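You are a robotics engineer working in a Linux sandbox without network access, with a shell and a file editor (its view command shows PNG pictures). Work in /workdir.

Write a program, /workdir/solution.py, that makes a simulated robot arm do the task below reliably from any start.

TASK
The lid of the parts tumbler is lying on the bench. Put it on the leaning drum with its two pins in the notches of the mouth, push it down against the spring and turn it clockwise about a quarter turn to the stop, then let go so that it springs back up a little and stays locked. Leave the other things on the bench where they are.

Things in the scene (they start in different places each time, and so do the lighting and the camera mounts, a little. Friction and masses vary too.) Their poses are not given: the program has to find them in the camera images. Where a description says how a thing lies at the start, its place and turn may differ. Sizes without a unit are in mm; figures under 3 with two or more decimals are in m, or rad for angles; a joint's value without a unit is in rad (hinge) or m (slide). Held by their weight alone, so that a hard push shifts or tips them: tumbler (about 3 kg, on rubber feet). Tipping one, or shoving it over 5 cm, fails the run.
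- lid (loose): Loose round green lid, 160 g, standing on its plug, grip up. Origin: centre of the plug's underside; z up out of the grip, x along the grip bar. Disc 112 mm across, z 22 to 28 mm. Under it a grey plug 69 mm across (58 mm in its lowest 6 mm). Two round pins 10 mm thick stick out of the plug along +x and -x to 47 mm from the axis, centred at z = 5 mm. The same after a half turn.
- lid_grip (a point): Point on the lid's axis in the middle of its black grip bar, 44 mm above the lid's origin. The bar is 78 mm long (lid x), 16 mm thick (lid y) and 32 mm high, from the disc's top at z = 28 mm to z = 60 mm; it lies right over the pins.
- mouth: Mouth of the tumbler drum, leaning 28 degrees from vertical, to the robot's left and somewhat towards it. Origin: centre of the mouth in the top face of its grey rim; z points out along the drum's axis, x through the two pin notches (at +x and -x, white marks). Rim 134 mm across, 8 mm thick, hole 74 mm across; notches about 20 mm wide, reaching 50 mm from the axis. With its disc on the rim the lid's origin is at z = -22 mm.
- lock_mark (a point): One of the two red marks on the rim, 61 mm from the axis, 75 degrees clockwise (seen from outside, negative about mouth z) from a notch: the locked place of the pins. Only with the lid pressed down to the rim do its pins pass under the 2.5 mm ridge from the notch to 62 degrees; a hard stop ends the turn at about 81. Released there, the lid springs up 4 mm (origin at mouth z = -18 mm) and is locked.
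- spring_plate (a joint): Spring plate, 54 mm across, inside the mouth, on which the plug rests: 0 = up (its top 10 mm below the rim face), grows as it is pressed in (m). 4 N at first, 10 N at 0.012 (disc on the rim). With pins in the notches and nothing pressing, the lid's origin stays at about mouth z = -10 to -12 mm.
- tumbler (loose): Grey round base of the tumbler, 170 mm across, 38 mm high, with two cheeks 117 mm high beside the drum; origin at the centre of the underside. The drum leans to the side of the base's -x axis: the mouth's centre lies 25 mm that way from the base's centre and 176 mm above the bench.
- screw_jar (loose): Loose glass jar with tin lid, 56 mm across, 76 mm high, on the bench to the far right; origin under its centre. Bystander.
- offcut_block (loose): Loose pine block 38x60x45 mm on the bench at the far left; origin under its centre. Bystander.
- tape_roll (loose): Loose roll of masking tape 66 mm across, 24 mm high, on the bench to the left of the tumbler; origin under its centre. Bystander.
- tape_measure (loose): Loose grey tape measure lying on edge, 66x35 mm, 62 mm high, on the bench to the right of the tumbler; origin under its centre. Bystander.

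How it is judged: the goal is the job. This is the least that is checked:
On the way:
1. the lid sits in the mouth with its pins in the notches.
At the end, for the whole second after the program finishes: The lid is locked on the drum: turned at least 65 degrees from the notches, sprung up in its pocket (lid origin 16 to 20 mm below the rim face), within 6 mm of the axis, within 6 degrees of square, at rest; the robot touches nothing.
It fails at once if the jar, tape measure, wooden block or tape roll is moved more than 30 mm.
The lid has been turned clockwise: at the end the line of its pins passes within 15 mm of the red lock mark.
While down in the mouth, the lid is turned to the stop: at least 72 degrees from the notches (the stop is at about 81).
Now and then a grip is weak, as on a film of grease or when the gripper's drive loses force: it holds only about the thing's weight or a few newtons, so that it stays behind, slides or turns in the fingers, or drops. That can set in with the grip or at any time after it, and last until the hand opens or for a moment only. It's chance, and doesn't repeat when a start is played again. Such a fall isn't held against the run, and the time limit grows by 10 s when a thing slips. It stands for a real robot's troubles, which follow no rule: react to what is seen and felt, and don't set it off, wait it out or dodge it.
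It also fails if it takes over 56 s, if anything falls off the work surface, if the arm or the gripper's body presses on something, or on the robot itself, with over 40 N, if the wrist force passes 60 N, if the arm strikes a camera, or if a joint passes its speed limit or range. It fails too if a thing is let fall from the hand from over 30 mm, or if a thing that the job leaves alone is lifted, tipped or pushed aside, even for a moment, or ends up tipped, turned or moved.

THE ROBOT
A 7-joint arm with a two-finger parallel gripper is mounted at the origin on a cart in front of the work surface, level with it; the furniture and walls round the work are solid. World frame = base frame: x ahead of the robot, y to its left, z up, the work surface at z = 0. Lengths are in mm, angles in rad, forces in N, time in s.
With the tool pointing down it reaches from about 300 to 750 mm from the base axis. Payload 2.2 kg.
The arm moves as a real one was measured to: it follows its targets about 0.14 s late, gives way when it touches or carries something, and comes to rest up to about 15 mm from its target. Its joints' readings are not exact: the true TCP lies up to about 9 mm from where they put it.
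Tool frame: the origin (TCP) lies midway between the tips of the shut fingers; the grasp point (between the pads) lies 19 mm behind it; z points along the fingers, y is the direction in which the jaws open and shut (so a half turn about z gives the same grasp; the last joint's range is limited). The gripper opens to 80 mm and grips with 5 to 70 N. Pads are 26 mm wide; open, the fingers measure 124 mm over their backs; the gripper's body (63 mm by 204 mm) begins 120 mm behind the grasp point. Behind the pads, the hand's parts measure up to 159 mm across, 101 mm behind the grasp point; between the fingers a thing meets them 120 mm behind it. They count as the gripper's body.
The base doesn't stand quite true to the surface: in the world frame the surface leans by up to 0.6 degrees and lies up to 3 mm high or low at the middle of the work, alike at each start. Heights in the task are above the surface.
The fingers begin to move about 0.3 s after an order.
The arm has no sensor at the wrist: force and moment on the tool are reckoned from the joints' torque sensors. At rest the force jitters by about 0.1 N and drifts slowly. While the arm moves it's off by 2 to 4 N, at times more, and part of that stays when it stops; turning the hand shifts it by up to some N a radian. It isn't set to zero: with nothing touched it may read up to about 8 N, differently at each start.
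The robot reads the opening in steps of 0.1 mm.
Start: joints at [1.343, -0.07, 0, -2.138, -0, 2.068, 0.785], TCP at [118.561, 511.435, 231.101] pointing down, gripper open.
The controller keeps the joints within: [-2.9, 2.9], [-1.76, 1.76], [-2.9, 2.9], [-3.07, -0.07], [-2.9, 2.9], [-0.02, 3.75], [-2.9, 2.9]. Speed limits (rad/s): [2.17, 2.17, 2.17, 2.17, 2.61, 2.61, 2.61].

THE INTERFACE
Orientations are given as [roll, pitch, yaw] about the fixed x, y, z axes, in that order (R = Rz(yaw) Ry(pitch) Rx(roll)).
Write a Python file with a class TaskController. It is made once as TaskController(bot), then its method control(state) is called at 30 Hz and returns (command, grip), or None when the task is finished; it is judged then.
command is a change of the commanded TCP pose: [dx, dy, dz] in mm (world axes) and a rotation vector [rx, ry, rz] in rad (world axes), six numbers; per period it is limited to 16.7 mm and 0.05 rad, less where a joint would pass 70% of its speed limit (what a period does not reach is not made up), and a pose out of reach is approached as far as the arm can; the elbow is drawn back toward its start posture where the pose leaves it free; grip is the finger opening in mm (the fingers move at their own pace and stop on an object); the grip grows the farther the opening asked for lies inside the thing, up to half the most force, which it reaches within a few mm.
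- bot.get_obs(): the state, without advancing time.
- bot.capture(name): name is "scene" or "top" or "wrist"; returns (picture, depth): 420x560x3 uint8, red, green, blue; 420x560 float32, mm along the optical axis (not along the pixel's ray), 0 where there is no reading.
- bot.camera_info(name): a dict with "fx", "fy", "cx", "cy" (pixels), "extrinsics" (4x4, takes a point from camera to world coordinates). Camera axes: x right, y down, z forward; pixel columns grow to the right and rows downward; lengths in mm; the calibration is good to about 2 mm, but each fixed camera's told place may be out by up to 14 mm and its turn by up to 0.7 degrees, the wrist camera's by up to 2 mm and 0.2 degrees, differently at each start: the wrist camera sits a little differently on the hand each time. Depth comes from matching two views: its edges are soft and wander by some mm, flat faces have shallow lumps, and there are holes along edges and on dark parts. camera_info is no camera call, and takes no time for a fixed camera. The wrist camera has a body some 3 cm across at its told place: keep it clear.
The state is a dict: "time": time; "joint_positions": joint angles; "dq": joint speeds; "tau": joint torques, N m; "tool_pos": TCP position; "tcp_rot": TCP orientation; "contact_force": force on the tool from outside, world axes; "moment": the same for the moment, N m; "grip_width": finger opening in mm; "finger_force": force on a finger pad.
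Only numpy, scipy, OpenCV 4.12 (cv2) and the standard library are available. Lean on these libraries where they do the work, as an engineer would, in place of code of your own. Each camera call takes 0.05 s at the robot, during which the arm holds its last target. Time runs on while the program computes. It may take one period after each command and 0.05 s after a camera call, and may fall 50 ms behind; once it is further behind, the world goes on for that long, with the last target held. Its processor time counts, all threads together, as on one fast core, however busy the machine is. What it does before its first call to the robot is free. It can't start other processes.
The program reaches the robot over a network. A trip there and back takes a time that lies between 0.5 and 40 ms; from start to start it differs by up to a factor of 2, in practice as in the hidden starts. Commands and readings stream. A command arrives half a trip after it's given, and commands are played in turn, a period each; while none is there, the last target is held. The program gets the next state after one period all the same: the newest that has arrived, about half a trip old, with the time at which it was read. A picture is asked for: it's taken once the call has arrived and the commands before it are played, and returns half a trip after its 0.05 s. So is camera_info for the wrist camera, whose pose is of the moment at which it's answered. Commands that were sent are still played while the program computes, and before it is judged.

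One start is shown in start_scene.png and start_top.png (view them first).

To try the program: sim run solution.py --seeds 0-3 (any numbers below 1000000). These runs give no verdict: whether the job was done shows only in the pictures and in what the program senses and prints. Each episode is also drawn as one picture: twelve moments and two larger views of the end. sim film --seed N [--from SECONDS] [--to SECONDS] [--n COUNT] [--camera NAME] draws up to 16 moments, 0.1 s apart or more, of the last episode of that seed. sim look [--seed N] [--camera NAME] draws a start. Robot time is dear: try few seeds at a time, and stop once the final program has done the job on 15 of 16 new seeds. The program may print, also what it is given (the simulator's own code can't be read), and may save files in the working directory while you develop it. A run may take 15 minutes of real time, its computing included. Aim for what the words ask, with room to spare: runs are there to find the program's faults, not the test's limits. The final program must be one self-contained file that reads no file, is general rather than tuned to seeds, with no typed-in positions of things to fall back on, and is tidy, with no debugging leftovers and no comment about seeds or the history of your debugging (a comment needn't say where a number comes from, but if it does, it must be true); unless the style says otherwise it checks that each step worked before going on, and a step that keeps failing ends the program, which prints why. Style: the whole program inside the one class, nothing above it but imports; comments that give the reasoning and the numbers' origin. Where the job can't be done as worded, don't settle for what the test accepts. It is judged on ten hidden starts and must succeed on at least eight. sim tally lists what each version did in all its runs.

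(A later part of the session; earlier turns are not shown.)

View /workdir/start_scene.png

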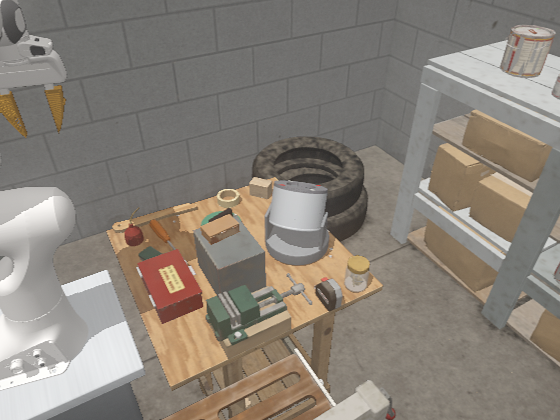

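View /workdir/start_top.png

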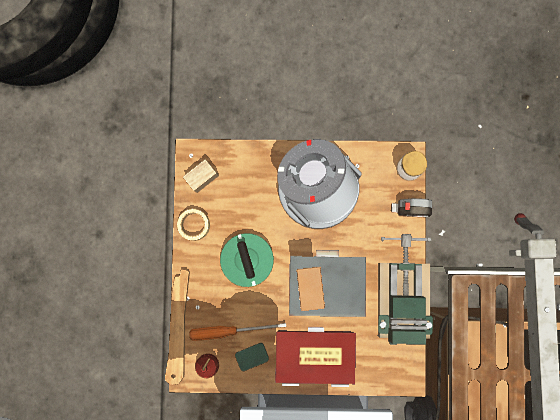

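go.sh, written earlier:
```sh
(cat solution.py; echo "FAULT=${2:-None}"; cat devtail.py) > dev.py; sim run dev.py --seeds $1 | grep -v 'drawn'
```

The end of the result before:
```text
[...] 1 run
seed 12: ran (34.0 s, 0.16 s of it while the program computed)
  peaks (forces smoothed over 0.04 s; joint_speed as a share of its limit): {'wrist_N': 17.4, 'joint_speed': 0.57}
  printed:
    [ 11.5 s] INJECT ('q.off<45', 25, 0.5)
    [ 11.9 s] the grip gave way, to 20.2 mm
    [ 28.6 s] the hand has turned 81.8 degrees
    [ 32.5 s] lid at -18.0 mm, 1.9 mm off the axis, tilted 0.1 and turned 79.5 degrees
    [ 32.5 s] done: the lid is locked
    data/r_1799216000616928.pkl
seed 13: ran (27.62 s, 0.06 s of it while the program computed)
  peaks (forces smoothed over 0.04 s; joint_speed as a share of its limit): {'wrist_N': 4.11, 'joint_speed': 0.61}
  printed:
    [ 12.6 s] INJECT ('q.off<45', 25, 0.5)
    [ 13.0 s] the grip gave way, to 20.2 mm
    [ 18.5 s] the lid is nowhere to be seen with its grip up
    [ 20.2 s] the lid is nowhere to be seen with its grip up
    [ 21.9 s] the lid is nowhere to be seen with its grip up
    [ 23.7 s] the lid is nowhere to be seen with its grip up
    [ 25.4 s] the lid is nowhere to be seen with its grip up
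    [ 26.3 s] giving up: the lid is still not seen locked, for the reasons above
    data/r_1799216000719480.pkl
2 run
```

```bash
cd /workdir; python3 v6.py data/r_1799216000719480.pkl; sim film --seed 11 --from 15 --to 37.4 --n 16 --camera wrist
```

View /workdir/b.png

```text
picture: /workdir/pics/part_0_11.png
```

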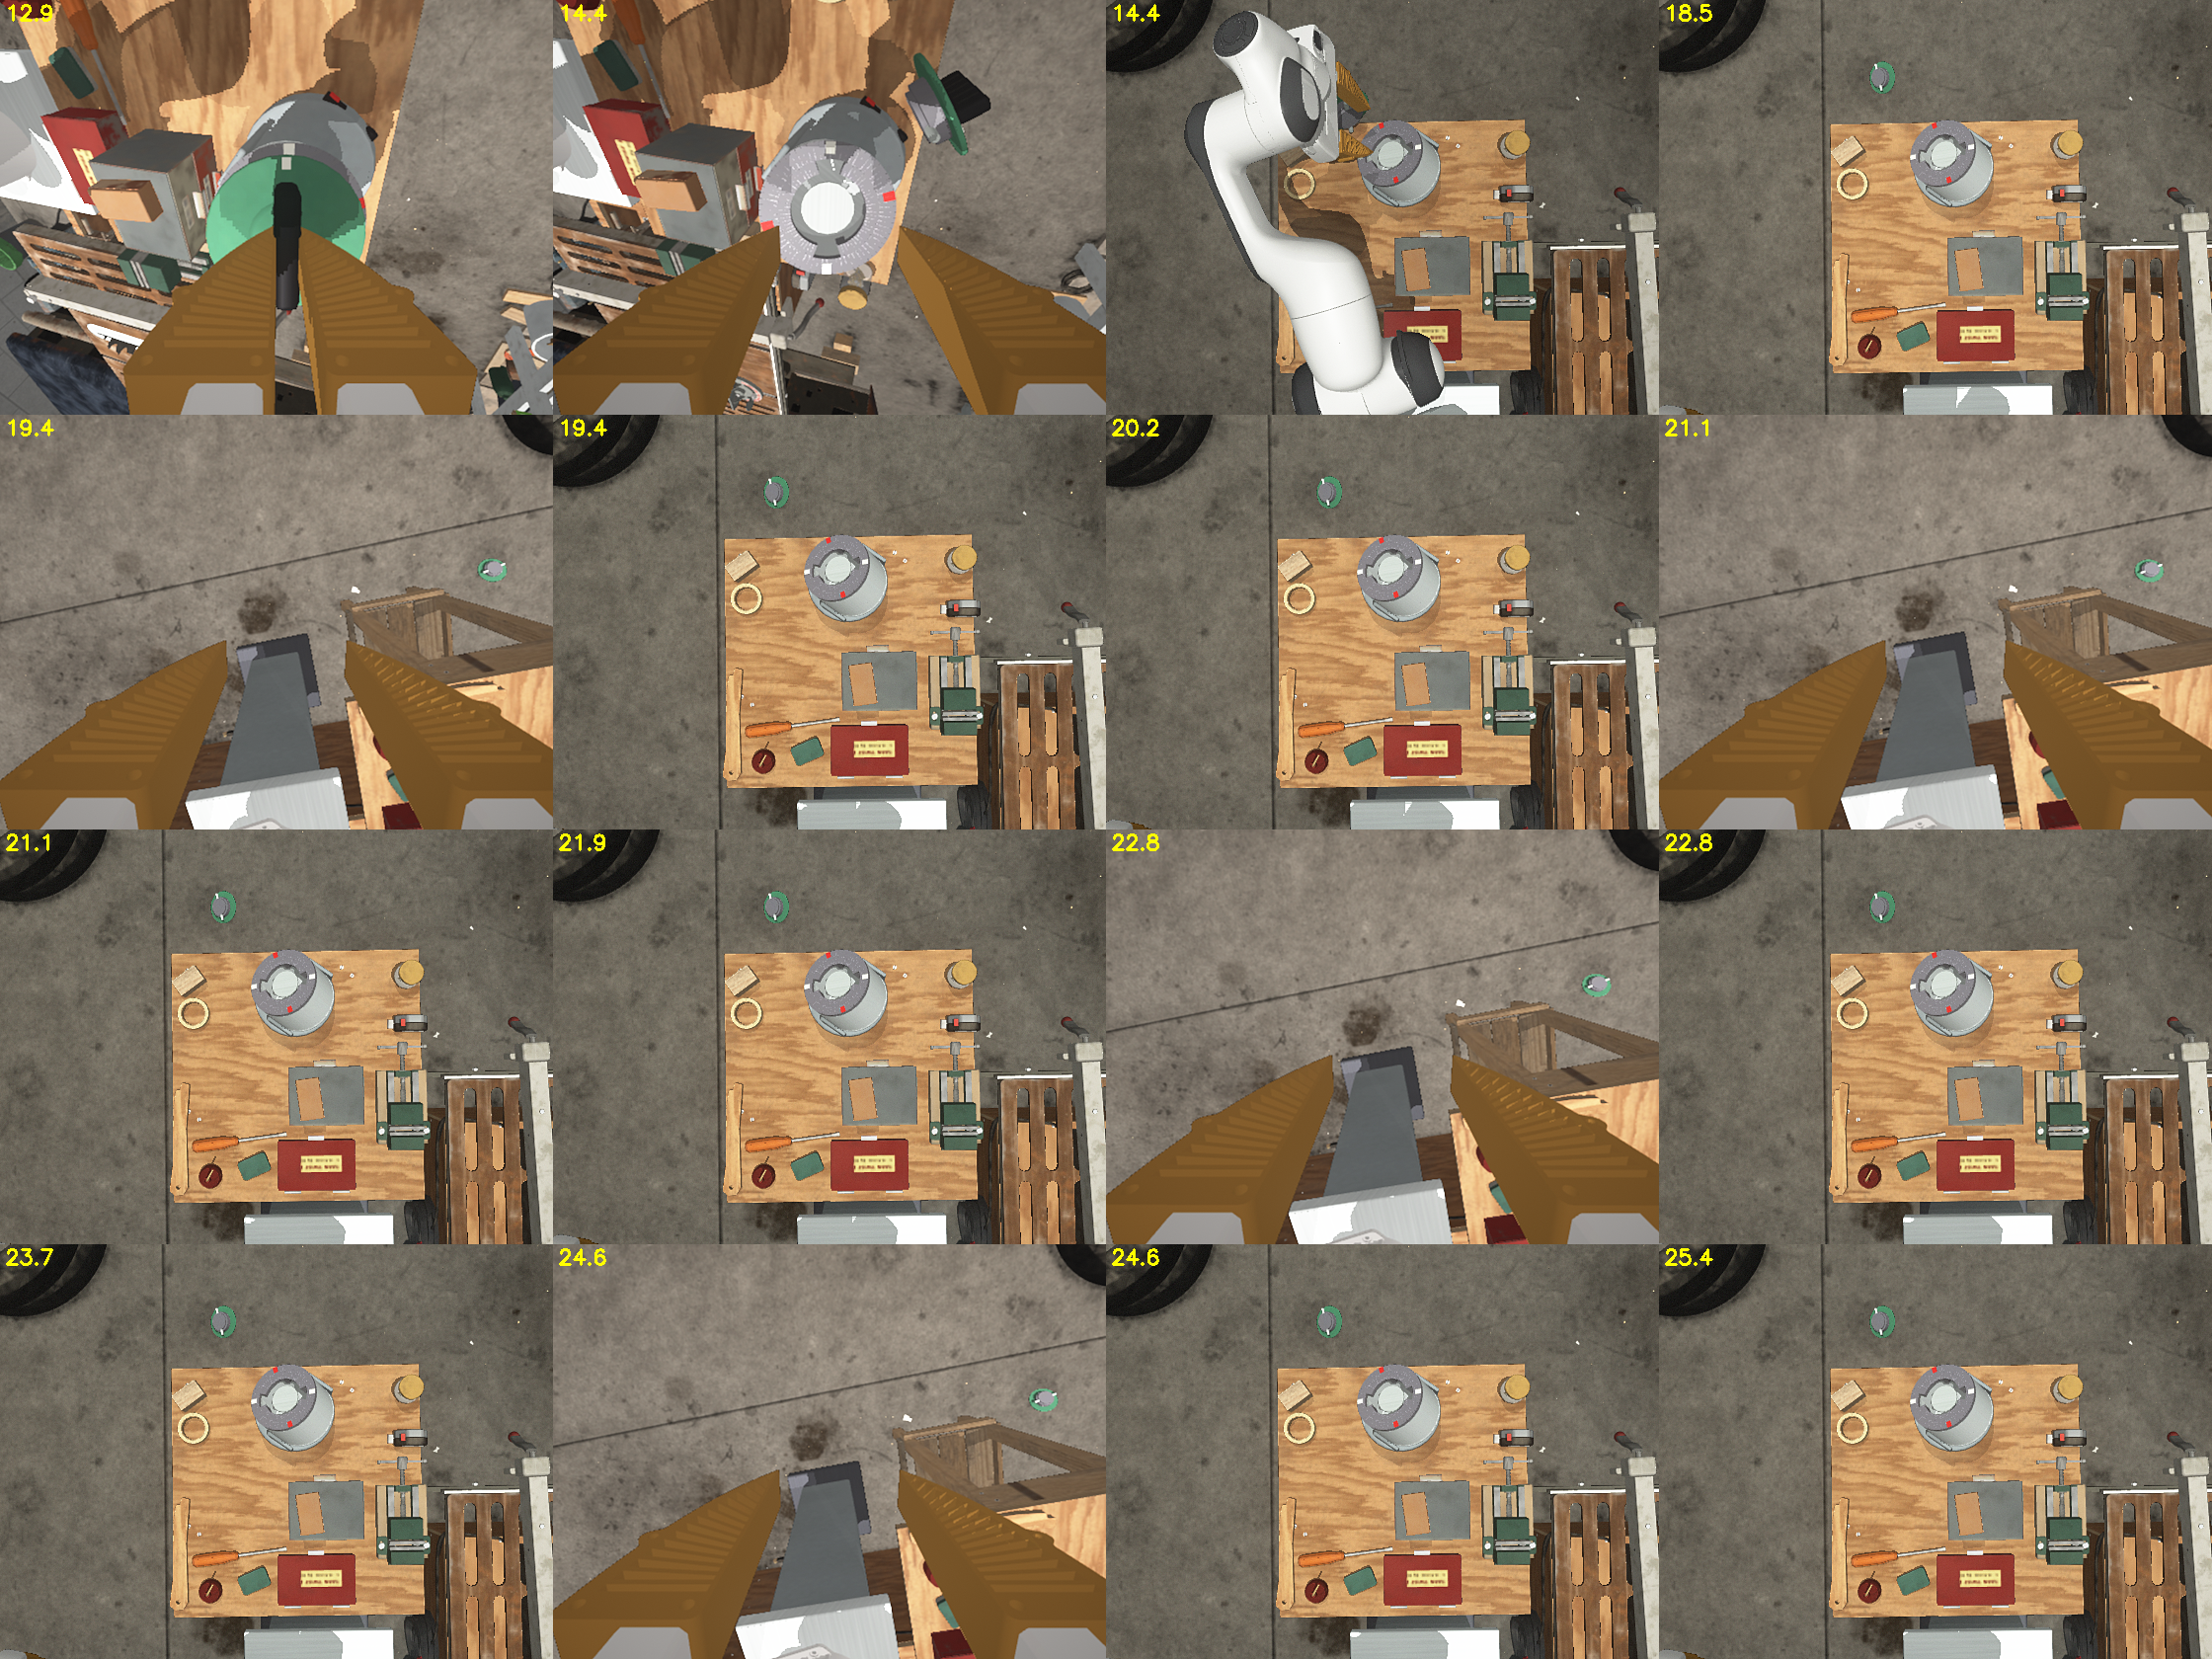

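View /workdir/pics/part_0_11.png

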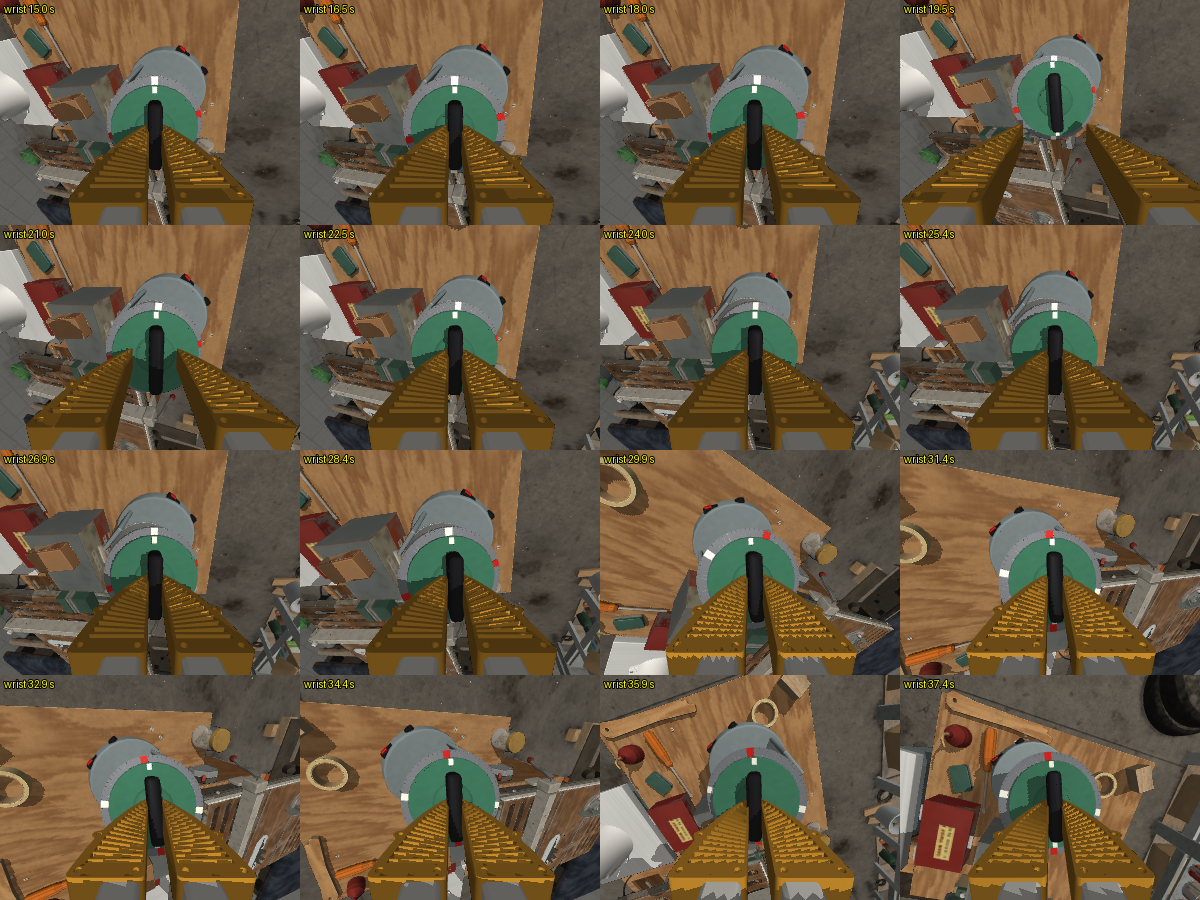

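```bash
cd /workdir; python3 - <<'E'
s=open('solution.py').read()
def rep(a,b):
    global s
    assert s.count(a)==1,a
    s=s.replace(a,b)
a=s.index("        # A weak grip over the lid's old");b=s.index('    def wait(')
s=s[:a]+'\n'+s[b:]
a=s.index("    def push(self");b=s.index('    # ------------------------------------------------------------------ steps')
s=s[:a]+'''    def push(self, force, turn, offset=(0, 0), speed=35.0):
        """One period of pushing the lid in with a force, at a turn and an offset from the axis."""
        z = self.seat(self.ref @ np.linalg.inv(self.hold)).z
        z -= np.clip(4.0 * (force - self.force @ self.mouth[:3, 2]), -speed, speed) * self.DT
        goal = self.reachable(self.mouth @ self.turned(turn, (*offset, z)) @ self.hold)
        # A new measure of the hold moves the goal at once; the hand gets there gradually.
        step = self.twist(self.ref, goal)
        excess = max(np.linalg.norm(step[:3]) / 2.5, np.linalg.norm(step[3:]) / 0.025, 1)
        self.ref = self.moved(self.ref, step / excess)
        yield from self.tick()

'''+s[b:]
a=s.index("    def carry(self");b=s.index('        # The stop shows as')
s=s[:a]+'''    def lift(self, *goals, speed=200.0):
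        """Moves the held lid through poses, with an eye on the grip's force.

        A weak grip over the lid's old place is best mended there; farther on, the mouth is the
        nearer place to put the lid.
        """
        for _ in self.move(*(goal @ self.hold for goal in goals), speed=speed):
            yield
            if self.state["finger_force"] < self.WEAK_GRIP and self.over_spot():
                raise self.Setback(f"the grip has only {self.state['finger_force']:.0f} N")

    def carry(self):
        """Lifts the lid and brings it to just over the mouth, pins over the notches."""
        lid = self.held_lid() @ self.pose((0, 0, 25))
        yield from self.lift(lid, speed=50)
        yield from self.wait(0.1)
        if self.measure_hold() and self.over_spot():
            raise self.Setback("the lid slips in the fingers")
        self.in_mouth = False
        # A lid that lay against the tumbler's base would graze the overhanging rim on its way up.
        away = lid[:2, 3] - self.mouth[:2, 3]
        if lid[2, 3] < self.mouth[2, 3] - 60 and np.linalg.norm(away) < 140:
            lid = self.pose((*self.limited(away, 20), 15)) @ lid
            yield from self.lift(lid)
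        # From 30 mm over the rim's plane a straight line clears the rim, and from the height
        # of the mouth it clears everything else on the bench.
        z = lid[2, 3] + (30 - self.seat(lid).z) / self.mouth[2, 2]
        z = np.clip(z, self.mouth[2, 3] + 10, self.mouth[2, 3] + 90)
        yield from self.lift(self.raised(lid, z), self.mouth @ self.pose((0, 0, self.HOVER_Z)))

    def lower(self):
        """Tries to lower the lid from over the mouth until pins and plug are in."""
        axis = self.mouth[:3, 2]
        self.measure_hold()
        for _ in range(3):
            yield from self.lift(self.mouth @ self.pose((0, 0, self.HOVER_Z)), speed=60)
            yield from self.settle(3.0, 0.7)
            if not self.measure_hold():
                break
        self.tare()
        # One steady descent: the joints' friction then acts one way throughout, and the servo
        # has made up for it when the plug, with 2.5 mm of play, reaches the hole.
        self.soft = np.outer(axis, axis)
        caught, start = 0.0, self.now
        while caught < 3 and self.now < start + 7:
            seat = self.seat(self.held_lid())
            if seat.z < -13:
                # The fingers could have got this deep by sliding down the bar, so look.
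                self.measure_hold()
                if self.seat(self.held_lid()).z < -11:
                    self.in_mouth = True
                    return
            elif seat.z > -9 and self.force @ axis > 8:
                if not caught:
                    self.measure_hold()
                caught += self.DT
            # Caught on the rim, the lid is led round a widening spiral until it drops in.
            offset = min(2.5 * caught, 6) * np.array([np.cos(6 * caught), np.sin(6 * caught)])
            yield from self.push(12, 0.05 * np.sin(4 * caught), offset, speed=18)

    def insert(self):
        for retry in range(3):
            if retry:
                self.say("the lid did not go in; lifting it off again")
                yield from self.unload()
                yield from self.move(self.ref @ self.pose((0, 0, -self.HOVER_Z)))
            if retry == 2:
                yield from self.survey_mouth()
            yield from self.lower()
            if self.in_mouth:
                return
        raise self.Setback("the lid does not go into the mouth")

    def lock(self):
        """Presses the lid down to the rim and turns it to the stop."""
        axis = self.mouth[:3, 2]
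        self.soft = np.outer(axis, axis)
        turn = self.seat(self.held_lid()).turn
        for _ in range(round(4 / self.DT)):
            yield from self.push(self.PRESS_FORCE, turn)
            seat = self.seat(self.held_lid())
            pressed = seat.z < self.PRESSED_Z + 3 and self.force @ axis > self.PRESS_FORCE - 3
            if pressed and seat.tilt < np.radians(4) and not self.measure_hold():
                break
        else:
            raise self.Setback("the lid does not go down to the rim")
        # In the turn the hole guides the lid, and the servo must not fight it.
        self.soft = np.eye(3)
'''+s[b:]
rep("z = yield from self.push(z, self.PRESS_FORCE, turn)","yield from self.push(self.PRESS_FORCE, turn)")
rep('''        yield from self.move(self.tool @ self.turned(np.radians(1.5), (0, 0, -3)), speed=40)
        self.soft = np.zeros((3, 3))
''','''        self.guarded = False
        yield from self.move(self.tool @ self.turned(np.radians(1.5), (0, 0, -3)), speed=40)
        self.soft, self.guarded = np.zeros((3, 3)), True
''')
rep("if good < 4 and self.guarded:","if good < 4:")
rep('''            if self.force[2] > 8 or not self.holding():''','''            if self.force[2] > 8:''')
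a=s.index("    def let_go(self");b=s.index('    def is_locked')
s=s[:a]+'''    def let_go(self):
        """Puts the lid down safely, opens the hand and draws it back; says where the lid is."""
        yield from self.unload()
        lid = None
        if self.hold is not None and self.in_mouth:
            # The pins may be under the rim, and a pull would take the tumbler along.
            lid = self.mouth @ self.turned(self.seat(self.held_lid()).turn, (0, 0, self.LOCKED_Z))
        elif self.hold is not None and self.holding():
            try:
                yield from self.set_down()
                lid = self.held_lid()
            except self.Setback as setback:
                self.say(f"setting the lid down: {setback}")
                yield from self.unload()
        self.hold, self.grip, self.guarded = None, 80.0, False
        for _ in range(round(1.5 / self.DT)):
            yield from self.tick()
            if self.state["grip_width"] > 40:
                break
        yield from self.move(self.ref @ self.pose((0, 0, -42)))
        self.tare()
        self.guarded = True
        return lid

'''+s[b:]
rep('''                yield from self.grasp(lid)
''','''                self.in_mouth = seat.inside
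                yield from self.grasp(lid)
''')
rep('''        self.turns = 0 ''','''        self.in_mouth = False
        self.turns = 0 ''')
rep('''    def over_spot(self):
''','''    def over_spot(self):
        """Whether the held lid is over the place where it stood on the bench."""
''')
open('solution.py','w').write(s)
E
sh go.sh 11 '("q.inside and q.z<-20",30,0.4)'; sh go.sh 14-16 | grep -v '  hold'; python3 sm.py 4
```

```text
seed 11: stopped at 66.00 s: out of time (66.0 s, 0.11 s of it while the program computed)
  peaks (forces smoothed over 0.04 s; joint_speed as a share of its limit): {'wrist_N': 18.4, 'joint_speed': 0.62}
  printed:
    [  9.1 s]   hold [ 0.4 -0.5 31.1] n [ 0.2 -0. ] w 14.0 ff 35.0
    [  9.8 s]   hold [ 0.4 -0.5 31.1] n [ 0.2 -0. ] w 14.0 ff 35.0
    [ 10.4 s] the grip has only 16 N
    [ 16.3 s]   hold [ 1.4 -0.7 32. ] n [-0.1  0.2] w 13.9 ff 35.0
    [ 17.0 s]   hold [ 1.3 -0.6 31.9] n [-0.1  0.1] w 13.9 ff 35.0
    [ 19.3 s]   hold [ 1.4 -0.5 32. ] n [-0.   0.1] w 13.9 ff 35.0
    [ 20.3 s]   hold [ 1.4 -0.6 32. ] n [-0.1 -0. ] w 13.9 ff 35.0
    [ 23.0 s]   hold [ 1.4 -0.5 31.9] n [-0.  0.] w 13.9 ff 35.0
    [ 23.5 s] INJECT ('q.inside and q.z<-20', 30, 0.4)
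    [ 23.9 s] the grip gave way, to 19.5 mm
    [ 28.8 s]   hold [-0.1 -0.3 32.1] n [ 0.1 -0.1] w 13.9 ff 35.0
    [ 29.5 s]   hold [-0.1 -0.4 32.1] n [ 0.1 -0.1] w 13.9 ff 35.0
    [ 30.5 s]   hold [ 0.1 -0.6 32.1] n [-0. -0.] w 13.9 ff 35.0
    [ 31.6 s]   hold [ 0.1 -0.6 32.1] n [-0.1 -0.1] w 13.9 ff 35.0
    [ 34.0 s]   hold [ 0.1 -0.6 32.1] n [-0.  -0.1] w 13.9 ff 35.0
    [ 35.8 s]   hold [ 1.  -2.5 31.8] n [-1.1  2.3] w 14.1 ff 35.4
    [ 36.6 s] the lid sticks at 19 degrees
    [ 42.1 s]   hold [-1.5 -0.4 32. ] n [ 0.3 -0.1] w 13.9 ff 35.0
    [ 42.8 s]   hold [-1.5 -0.4 32. ] n [ 0.3 -0.1] w 13.9 ff 35.0
    [ 43.9 s]   hold [-1.4 -0.5 32. ] n [ 0.3 -0.1] w 13.9 ff 35.0
    [ 45.1 s]   hold [-1.4 -0.6 32. ] n [ 0.3 -0. ] w 13.9 ff 35.0
    [ 47.3 s]   hold [-1.3 -0.6 32.1] n [ 0.1 -0.1] w 13.9 ff 35.0
    [ 48.6 s]   hold [ 1.4 -0.7 31.6] n [-3.1  0.1] w 13.9 ff 35.0
    [ 49.5 s] the lid sticks at 23 degrees
    data/r_1799216141921059.pkl
    [ 55.0 s]   hold [-2.  -0.3 32.4] n [ 0.2 -0.1] w 13.9 ff 34.9
    [ 55.7 s]   hold [-1.9 -0.3 32.3] n [ 0.2 -0.2] w 13.9 ff 34.9
    [ 57.1 s]   hold [-1.9 -0.4 32.3] n [ 0.3 -0.2] w 13.9 ff 34.9
    [ 58.2 s]   hold [-1.9 -0.5 32.3] n [ 0.3 -0.2] w 13.9 ff 34.9
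    [ 60.6 s]   hold [-1.8 -0.5 32.3] n [ 0.2 -0.2] w 13.9 ff 34.9
    [ 61.9 s]   hold [-0.1 -0.4 32. ] n [-2.  -0.3] w 14.0 ff 34.9
    [ 63.0 s] the lid sticks at 29 degrees
1 run
seed 14: ran (25.81 s, 0.15 s of it while the program computed)
  peaks (forces smoothed over 0.04 s; joint_speed as a share of its limit): {'wrist_N': 17.92, 'joint_speed': 0.42}
  printed:
    [ 21.3 s] the hand has turned 82.8 degrees
    [ 24.4 s] lid at -18.0 mm, 1.3 mm off the axis, tilted 0.0 and turned 79.4 degrees
    [ 24.4 s] done: the lid is locked
    data/r_1799216273566641.pkl
seed 15: ran (26.03 s, 0.15 s of it while the program computed)
  peaks (forces smoothed over 0.04 s; joint_speed as a share of its limit): {'wrist_N': 17.69, 'joint_speed': 0.63}
  printed:
    [ 21.7 s] the hand has turned 81.3 degrees
    [ 24.6 s] lid at -18.0 mm, 0.9 mm off the axis, tilted 0.1 and turned 79.4 degrees
    [ 24.6 s] done: the lid is locked
    data/r_1799216273642816.pkl
seed 16: ran (53.16 s)
  peaks (forces smoothed over 0.04 s; joint_speed as a share of its limit): {'wrist_N': 17.9, 'joint_speed': 0.46}
  printed:
    [  8.9 s] the lid is not seen in the hand
    [ 11.9 s] the lid is not where it was expected
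    [ 13.6 s] the lid is not where it was expected
    [ 24.2 s] the lid is not seen in the hand
    [ 28.0 s] the lid is not where it was expected
    [ 49.7 s] the hand has turned 81.5 degrees
    [ 51.8 s] giving up: the lid is still not seen locked, for the reasons above
    data/r_1799216273691467.pkl
3 run
921059.pkl [0.1 0.1] [0.3 0.1] [0.3 0. ] t(-4..-9) 1.4 Ffree 8 q4max -0.93 q7 -0.75 0.79 [611.   18.1 198.3]
566641.pkl [-0.7 -0.6] [-0.6 -0.4] [-0.5 -0.7] t(-4..-9) 0.3 Ffree 5 q4max -1.42 q7 -1.11 0.79 [620.3 -12.9 181.7]
642816.pkl [ 2.  -4.7] [-0.1 -1.7] [0.5 0.5] t(-4..-9) 0.3 Ffree 6 q4max -0.69 q7 -1.35 0.95 [629.6  48.5 182.6]
691467.pkl [-0.9 -0.1] [-0.6 -0. ] [-0.3 -0.5] t(-4..-9) 0.3 Ffree 6 q4max -1.15 q7 -0.83 0.79 [620.9   3.9 181.3]
```

```bash
cd /workdir; sed 's/            if share < 0.4 or/            print("   share %.2f flat %.2f"%(share,flat),face.sum(),normal,centre)\n&/; s/            if variances\[2\] </            print("   bar",len(bar)*pixel**2,np.sqrt(variances))\n&/' solution.py > s2.py; python3 t2.py data/r_1799216273691467.pkl 2; cp a.png c.png
python3 - <<'E'
import pickle,numpy as np,cv2
from solution import TaskController as T
np.set_printoptions(precision=2,suppress=True,linewidth=150)
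class B:
    def capture(s,n):return s.c[1],s.c[2]
    def camera_info(s,n):return s.c[3]
b=B();t=T(b);o=[];m0=None
for c in pickle.load(open('data/r_1799216141921059.pkl','rb'))[1][1:]:
    b.c=c;v=t.look(c[0]);m=t.find_mouth(v)
    if m0 is None:m0=m
    if m is not None:print(c[4]['time'],c[4]['grip_width'],m[:3,3],m[:3,2],m[:3,0])
    if c[4]['time']>24 and c[4]['grip_width']>70:
        h=cv2.applyColorMap(np.clip(((v.points-m0[:3,3])@m0[:3,2]+10)*255/35,0,255).astype(np.uint8),cv2.COLORMAP_JET)
        o.append(cv2.resize(np.vstack([c[1][80:300,170:400,::-1],h[80:300,170:400]]),None,fx=2.4,fy=2.4))
cv2.imwrite('a.png',np.hstack(o))
E
```

View /workdir/c.png

View /workdir/a.png

```text
   share 0.58 flat 0.91 9968 [-0.01  0.01  1.  ] [452.01 155.42  29.88]
   bar 1535.7837 [ 0.   11.87 22.51]
wrist 6.525 False
3.8667 79.992 [605.87   7.33 179.92] [0.33 0.34 0.88] [ 0.08  0.92 -0.38]
26.3917 79.992 [610.99  18.1  198.33] [0.13 0.42 0.9 ] [ 0.05  0.9  -0.43]
Traceback (most recent call last):
  File "/workdir/t2.py", line 10, in <module>
    im=c[1][...,::-1].copy();im[v.green]=(0,255,0);im[v.black]=(255,0,0);im[v.red]=(0,0,255);o.append(np.vstack([c[1][...,::-1],im]))
                                                      ^^^^^^^
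AttributeError: 'types.SimpleNamespace' object has no attribute 'black'
```

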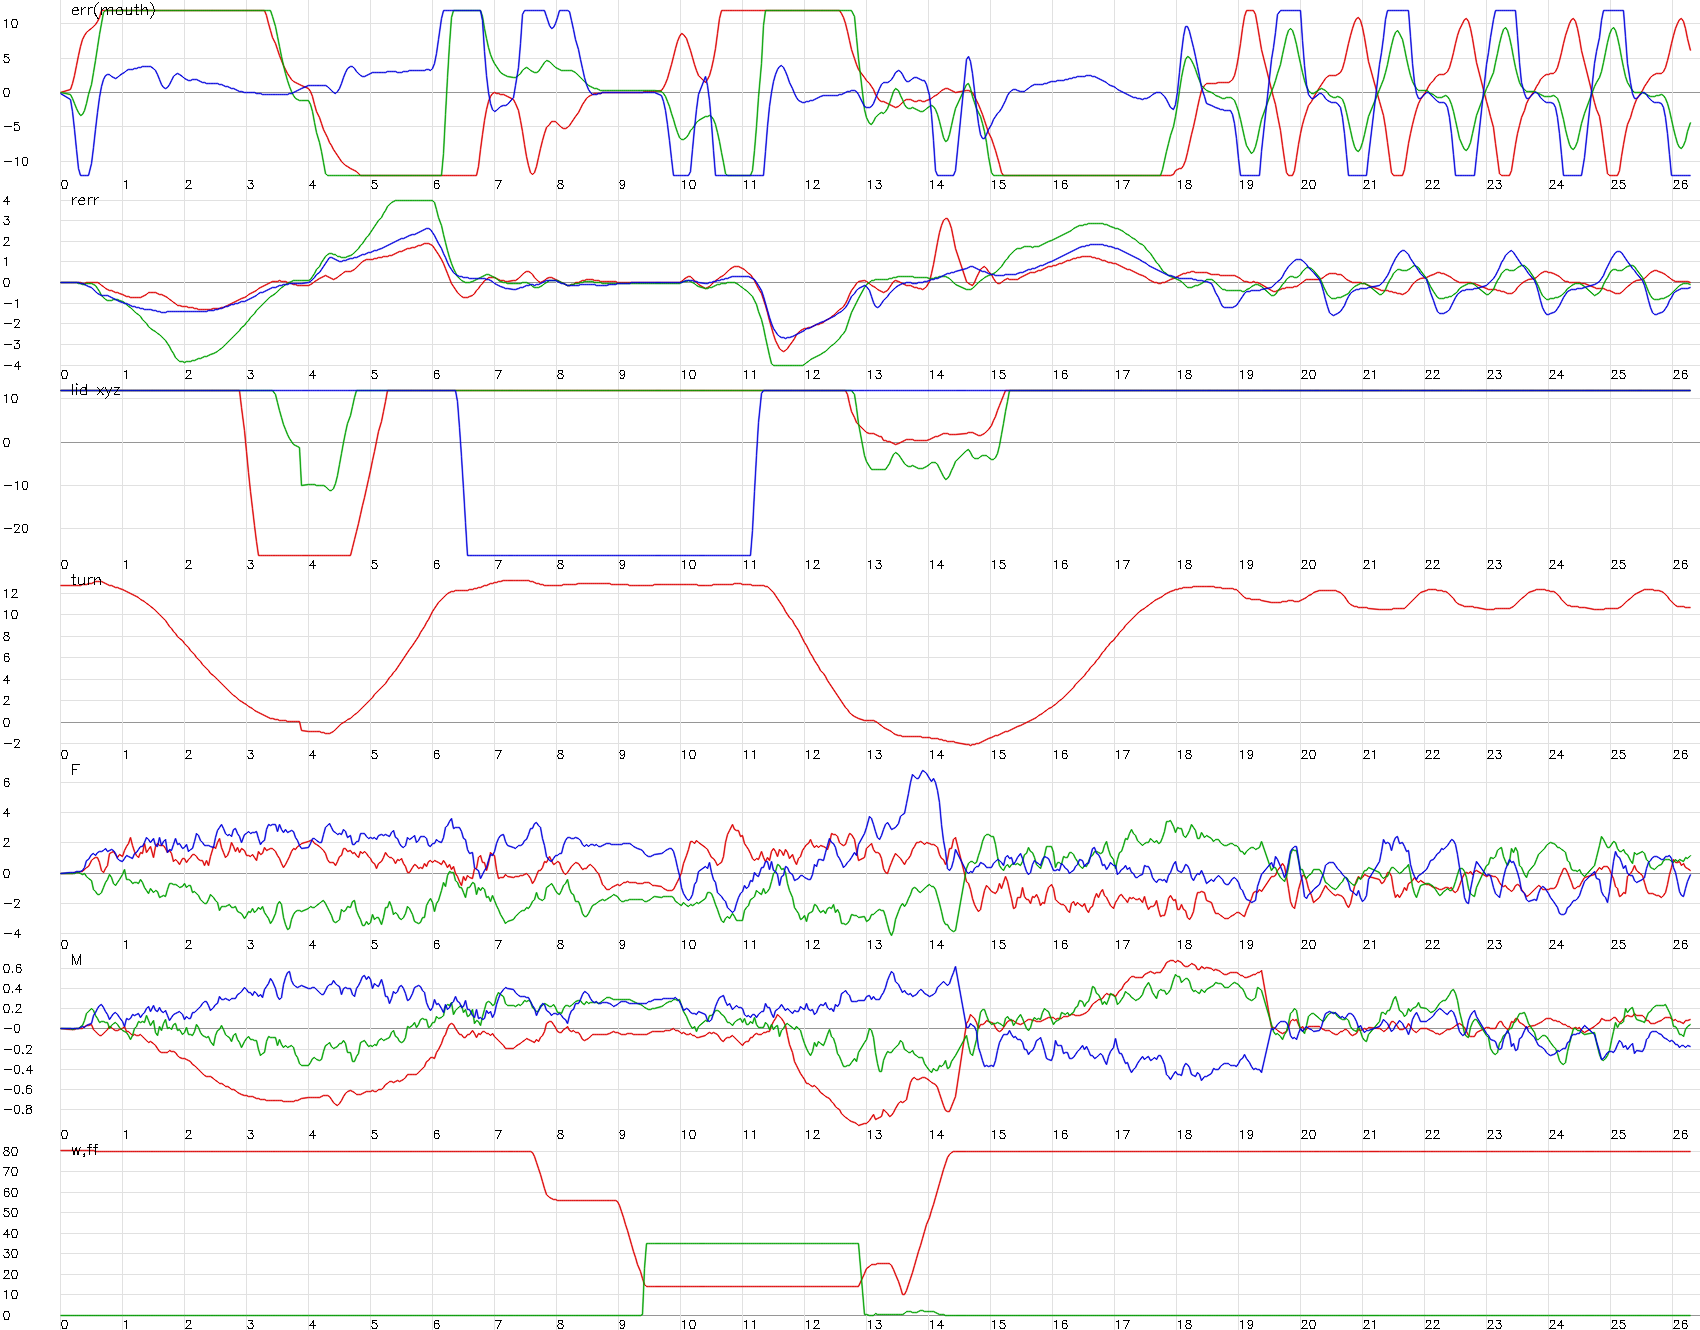

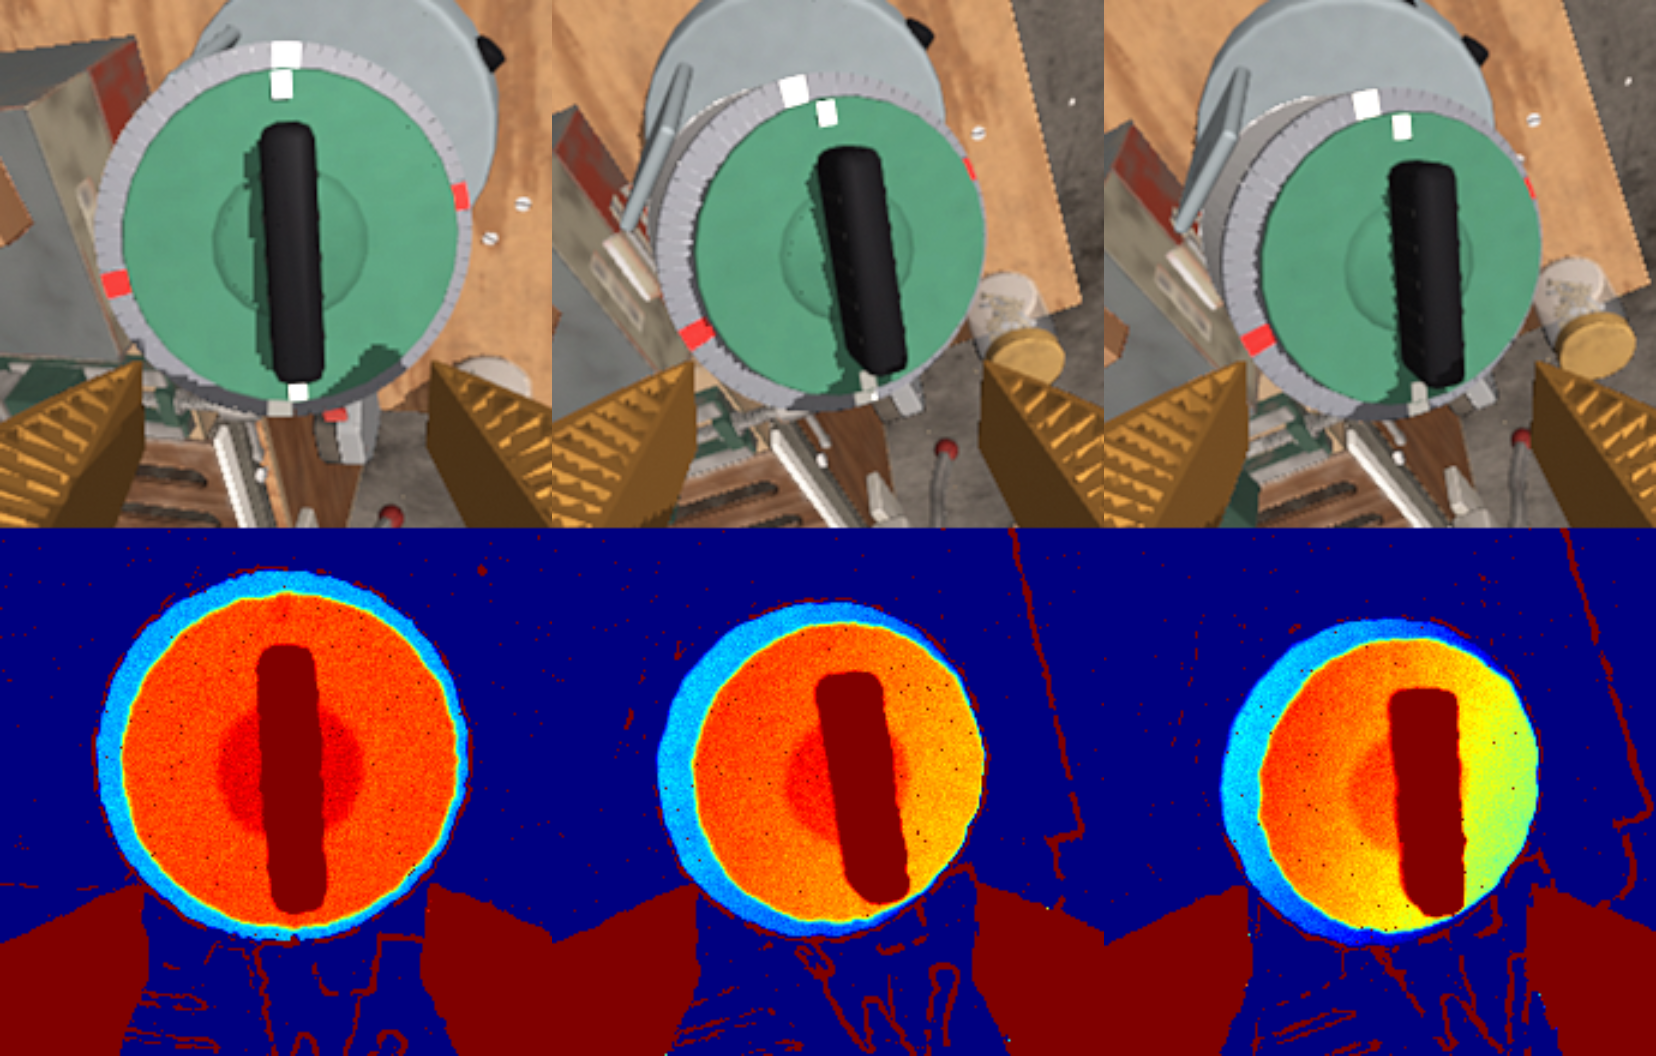

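```bash
cd /workdir; sed -i 's/im\[v.black\]/im[v.grey\&(v.brightness<.55*np.percentile(v.brightness[v.green],80))]/' t2.py; python3 t2.py data/r_1799216273691467.pkl 2
```

View /workdir/a.png

```text
   share 0.58 flat 0.91 9968 [-0.01  0.01  1.  ] [452.01 155.42  29.88]
   bar 1535.7837 [ 0.   11.87 22.51]
wrist 6.525 False
[[28, 26, 21], [29, 28, 23], [28, 29, 22], [29, 28, 23], [31, 29, 24]]
   share 0.53 flat 0.91 9918 [-0.    0.01  1.  ] [450.42 156.63  29.92]
   bar 1335.6014 [ 0.   14.88 19.71]
   share 0.22 flat 0.98 2031 [-0.02  0.01  1.  ] [217.43 142.27  16.39]
wrist 8.9083 True
[[29, 31, 27], [29, 31, 27], [28, 31, 26], [27, 30, 25], [24, 27, 22]]
   share 0.58 flat 0.91 9903 [-0.01  0.01  1.  ] [450.71 156.49  29.92]
   bar 1358.7582 [  nan 15.43 19.65]
   share 0.22 flat 0.98 2043 [-0.01  0.01  1.  ] [217.56 142.54  16.59]
wrist 8.9083 True
[[29, 31, 27], [28, 30, 27], [27, 29, 25], [25, 28, 23], [25, 27, 23]]
   share 0.53 flat 0.91 9894 [-0.01  0.01  1.  ] [450.39 156.67  29.92]
   bar 1339.4166 [ 0.   14.83 19.78]
   share 0.19 flat 0.97 2040 [-0.01  0.01  1.  ] [216.89 141.7   16.55]
wrist 8.9083 True
[[28, 30, 26], [27, 30, 25], [28, 30, 26], [26, 28, 24], [24, 26, 22]]
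/workdir/s2.py:334: RuntimeWarning: invalid value encountered in sqrt
  print("   bar",len(bar)*pixel**2,np.sqrt(variances))
```

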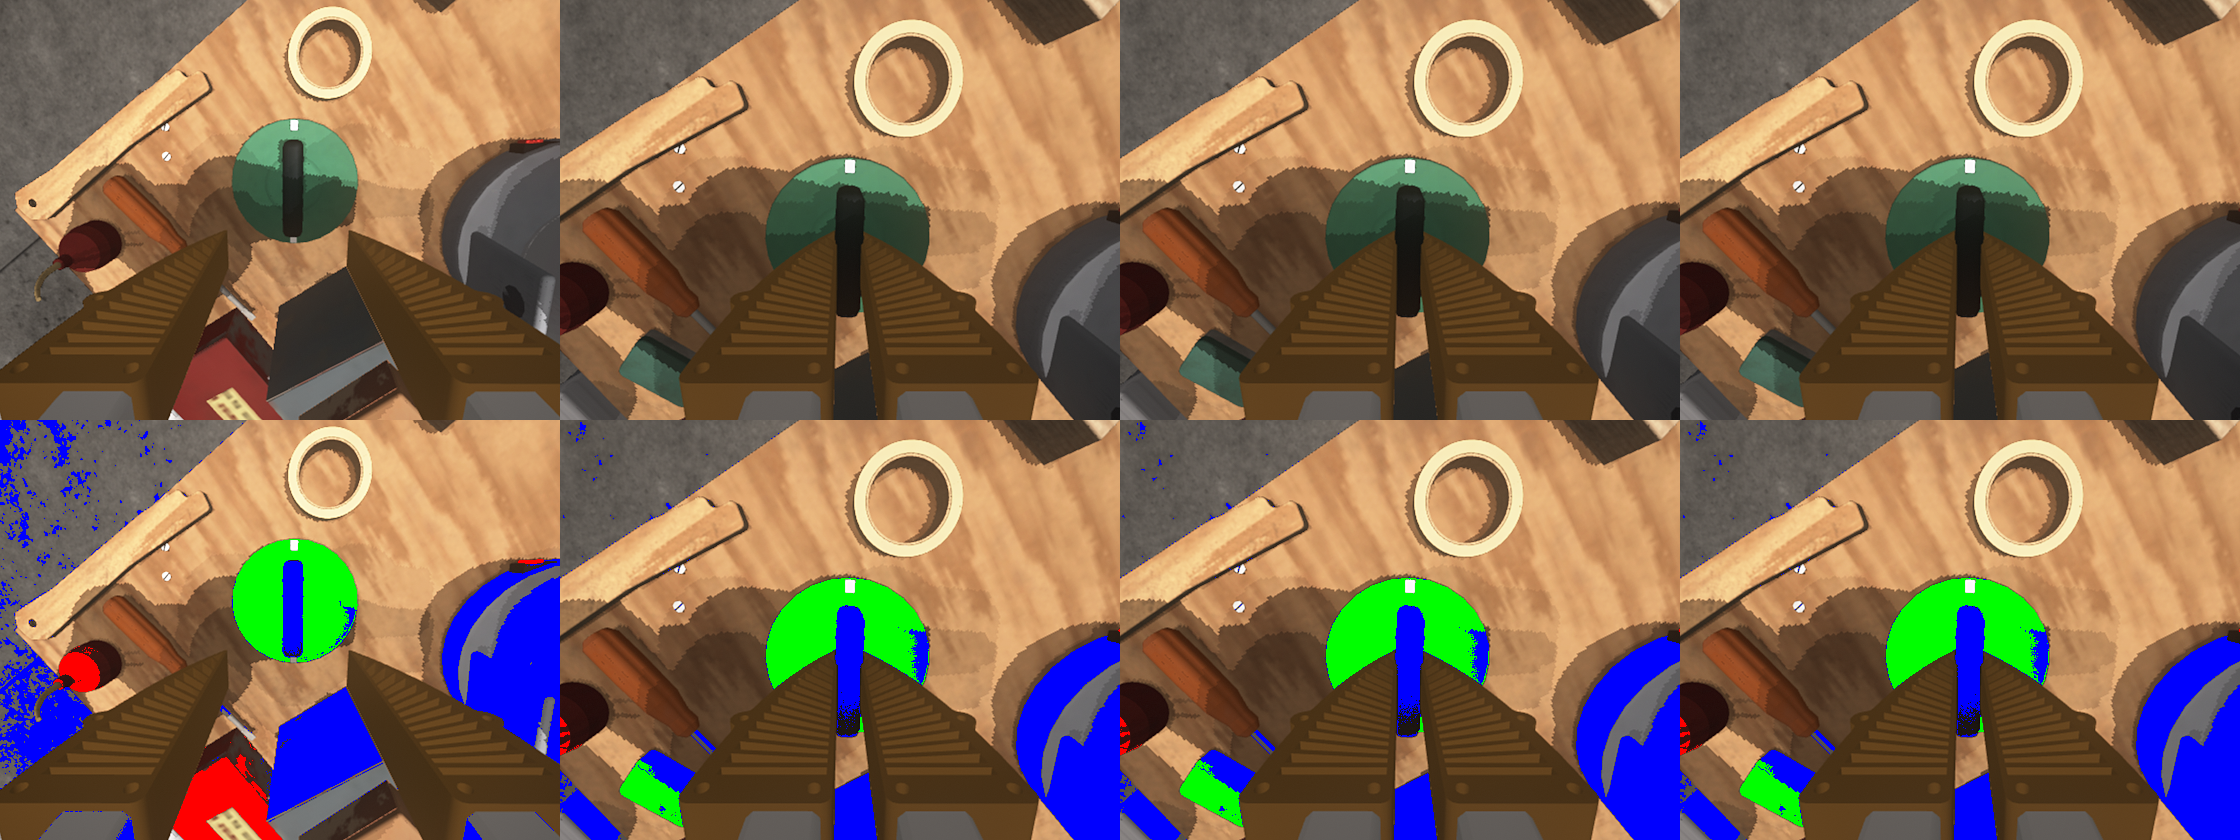

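```bash
cd /workdir; python3 - <<'E'
import pickle,numpy as np
c=pickle.load(open('data/r_1799216273691467.pkl','rb'))[1][3]
print(c[1][235,300:375:6].tolist());print(c[1][190:318:12,290].tolist(),c[1][300,240],c[1][300,340])
s=open('solution.py').read()
def rep(a,b):
    global s
    assert s.count(a)==1,a
    s=s.replace(a,b)
rep('''        # Colours are told by their ratios, which shadows leave alone.
''','''        # Colours are told by their ratios, which shadows change little.
        is_green = (green > 1.12 * red + 4) & (green > 1.05 * blue + 2) & (green > 35)
''')
rep('''            green=(green > 1.25 * red) & (green > 1.05 * blue) & (green > 30),
            grey=(red < 1.3 * blue + 5) & (green < 1.2 * red + 5), brightness=green)''','''            green=is_green, grey=~is_green & (red < 1.6 * blue + 5), brightness=green)''')
a=s.index("            # The bar's silhouette");b=s.index("    def measure_hold")
s=s[:a]+'''            along = self.find_bar(view, face, centre, normal)
            if along is not None:
                best = self.frame(centre - self.DISC_TOP * normal, along, normal)
                best_score = share * flat
        return best

    def find_bar(self, view, face, centre, normal):
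        """The direction of the black bar on a disc, or None if there is no such bar."""
        black = view.grey & (view.brightness < 0.55 * np.percentile(view.brightness[face], 80))
        middle = centre + 16 * normal
        black[black] = np.linalg.norm(self.on_plane(view, black, middle, normal) - middle, axis=1) < 48
        black = cv2.morphologyEx(black.astype(np.uint8), cv2.MORPH_OPEN, np.ones((3, 3)))
        count, labels, stats, _ = cv2.connectedComponentsWithStats(black)
        if count < 2:
            return None
        # The bar's silhouette, cast on the plane at half its height, is longest along it;
        # a bar of 78 by 16 mm has standard deviations of 22 and 5 mm.
        bar = labels == 1 + np.argmax(stats[1:, cv2.CC_STAT_AREA])
        variances, axes = np.linalg.eigh(np.cov(self.on_plane(view, bar, middle, normal).T))
        return axes[:, 2] if variances[2] > 15 ** 2 and 2 ** 2 < variances[1] < 12 ** 2 else None

'''+s[b:]
a=s.index("    def remeasure_mouth");b=s.index("    # ----------------------------------------------------------------- motion")
s=s[:a]+'''    def follow_mouth(self, view):
        """Updates the mouth's pose from the strip of rim round a lid that is down in it.

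        The tumbler may have slid or turned a little, but its rim stays in much the same plane,
        and a result that says otherwise is a bad fit.
        """
        view.valid &= np.abs((view.points - self.mouth[:3, 3]) @ self.mouth[:3, 2]) < 6
        mouth = self.find_mouth(view)
        if mouth is not None and mouth[:3, 2] @ self.mouth[:3, 2] > np.cos(np.radians(3)):
            self.mouth = self.aligned(mouth, self.mouth[:3, 0])

'''+s[b:]
rep('''            change = self.remeasure_mouth(self.look("wrist"))
            if change is None:
                self.mouth = self.mouth @ self.pose((-15, 0, 10))
            # Had the hand stood much farther forward, a finger might have cut into a mark.
            elif change[0, 3] > -25 and change[0, 0] > 0.95:
                return
''','''            mouth = self.find_mouth(self.look("wrist"))
            if mouth is None:
                back += 15
                continue
            shift, self.mouth = np.linalg.inv(self.mouth) @ mouth, mouth
            # Had the hand stood much farther forward, a finger might have cut into a mark.
            if shift[0, 3] + back > 30 and shift[0, 0] > 0.95:
                return
''')
rep('''        for _ in range(3):
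            back = 55 if self.hold is None else 75
''','''        back = 55 if self.hold is None else 75
        for _ in range(3):
''')
rep('''        if on_drum and self.seat(lid).inside:
            self.remeasure_mouth(view)''','''        if self.seat(lid).engaged:
            self.follow_mouth(view)''')
rep('''        return seat
''','''        # Only the rim over its pins keeps a loose lid deeper than about -12 mm.
        seat.engaged = seat.inside and seat.z < -15
        return seat
''')
rep('''                # Only the rim over its pins keeps a loose lid deeper than about -12 mm.
                if seat.inside and seat.z < -15:''','''                if seat.engaged:''')
rep("count, labels = cv2.connectedComponents(","_, labels = cv2.connectedComponents(")
open('solution.py','w').write(s)
E
cat > t3.py <<'E'
import pickle,glob,numpy as np,cv2
src=open('solution.py').read().replace("        return axes[:, 2] if","        self.v=np.sqrt(variances[1:])\n        return axes[:, 2] if").replace("                best_score = share * flat","                best_score = share * flat;self.ok=(share,flat,*self.v)")
exec(src);T=TaskController
np.set_printoptions(precision=2,suppress=True,linewidth=150)
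class B:
    def capture(s,n):return s.c[1],s.c[2]
    def camera_info(s,n):return s.c[3]
b=B();t=T(b);S={};D=[]
for f in sorted(glob.glob('data/r_*.pkl')):
  o='';m0=None
  for c in pickle.load(open(f,'rb'))[1]:
    b.c=c;v=t.look(c[0]);m=t.find_mouth(v);l=t.find_lid(v)
    o+=' '+c[0][0]+('M' if m is not None else '-')+('L' if l is not None else '-')
    if m0 is None and c[0]=='wrist':m0=m
    if l is not None:
        S.setdefault((c[0],bool(c[4]['grip_width']<30)),[]).append(t.ok)
        if l[1,3]<-100:o+='!!'
        if m0 is not None and c[4]['grip_width']>70:
            t.mouth=m0
            if t.seat(l).engaged:
                z0=t.seat(l).z;t.follow_mouth(v);o+='(%.1f>%.1f %.1f%s)'%(z0,t.seat(l).z,np.degrees(t.seat(l).turn),'' if t.mouth is not m0 else ' KEPT')
  print(f[-10:-4],o)
for k,v in S.items():print(k,np.min(v,0),np.max(v,0))
E
python3 t3.py
```

```text
[[19, 21, 17], [78, 55, 26], [45, 58, 39], [39, 61, 44], [38, 58, 42], [41, 60, 44], [42, 61, 43], [45, 61, 45], [44, 60, 43], [46, 61, 43], [50, 64, 46], [52, 64, 47], [182, 135, 91]]
[[33, 34, 26], [31, 33, 28], [28, 30, 26], [22, 24, 20], [22, 23, 20], [22, 22, 18], [22, 20, 17], [22, 18, 16], [26, 22, 18], [25, 20, 15], [28, 21, 16]] [82 56 25] [72 50 23]
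885351  tML wM- wM-
991361  tML wM-
018133  tML wM-
256826  tML wM- w-L w-L w-L wML w-L w-L
324792  tML wM- wM- w-L w-L w-L wML w-L w-L wML(-17.7>-18.0 78.3)
401511  tML wM- wM- w-L w-L w-L w-L w-L w-L wM-
455057  tML wM- w-L w-L w-L w-L w-L w-L wML(-17.0>-18.0 79.6)
591953  tML wM- w-L w-L w-L w-L w-L w-L w-L w-L w-L w-L wML(-17.7>-18.0 79.6)
823178  tML wM- w-L w-L w-L w-L w-L w-L wML(-19.6>-18.0 79.6)
079330  tML wM- w-L w-L w-L w-L w-L w-L wML(-19.3>-18.0 79.6)
744712  tML wML wML w-L w-L w-L w-L w-L w-L wML(-22.0>-18.0 79.3)
772863  tML wM- w-L w-L w-L w-L w-L w-L w-L w-L wML(-18.2>-18.0 79.6)
800171  tML wM- w-L w-L w-L w-L w-L w-L w-L w-L wML(-17.7>-18.1 79.4)
598501  tML wM- w-L w-L w-L w-L w-L w-L wML(-19.8>-18.0 79.6)
738906  tML wM- w-L w-L w-L w-L w-L w-L wML(-18.8>-18.0 79.3)
740572  tML wM- w-L w-L w-L w-L w-L w-L wML(-19.4>-18.0 79.4)
885252  tML wM- w-L w-L w-L w-L w-L w-L wML(-18.6>-18.0 79.4)
486344  tML wM- w-L w-L w-L w-L w-L w-L wML(-21.1>-20.5 47.1) w-L wML(-18.5>-18.0 79.3)
008540  tML wM- w-L w-L w-L wML w-L w-L w-L w-L w-L w-L wML(-17.8>-18.0 79.5)
196954  tML wM- w-L w-L w-L wML tM- tML w-L w-L w-L w-L w-L w-L wM-
597893  tML wM- w-- w-- tML tML w-- w-- tML tML w-- w-- tML tML w-- w-- tML tML w-- w-- tML tML w-- w-- tML
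794156  tML wM- w-L w-L w-L w-L w-L w-L w-L w-L w-L w-L w-L w-L w-L wML(-19.3>-18.0 79.4)
616928  tML wML w-L w-L w-L w-L wML w-L w-L w-L w-L w-L w-L wML(-17.7>-17.9 79.4)
719480  tML wM- w-L w-L w-L w-L wM- tM- tM- w-- tM- tM- w-- tM- tM- w-- tM- t-- w-- t-- tM-
921059  tML wM- w-L w-L w-L w-L w-L w-L w-L w-L w-L w-L wML w-L w-L w-L w-L w-L w-L w-L w-L w-L w-L w-L w-L w-L w-L
566641  tML wM- w-L w-L w-L w-L w-L w-L w-L wML(-17.3>-18.0 79.3)
642816  tML wML w-L w-L w-L w-L w-L w-L w-L wML(-19.0>-18.0 79.4)
691467  tML wM- w-L w-L w-L w-L w-L w-L w-L w-L w-L tM- t-L w-L w-L w-L w-L w-L w-L w-L tM- t-L w-L w-L w-L w-L w-L w-L w-L
('top', False) [ 0.78  0.79  4.01 20.81] [ 1.    0.85  5.31 22.5 ]
('wrist', False) [ 0.44  0.86  4.38 15.27] [ 1.    0.94 10.39 27.3 ]
('wrist', True) [ 0.47  0.86  4.02 23.1 ] [ 0.64  0.93  4.58 25.65]
```

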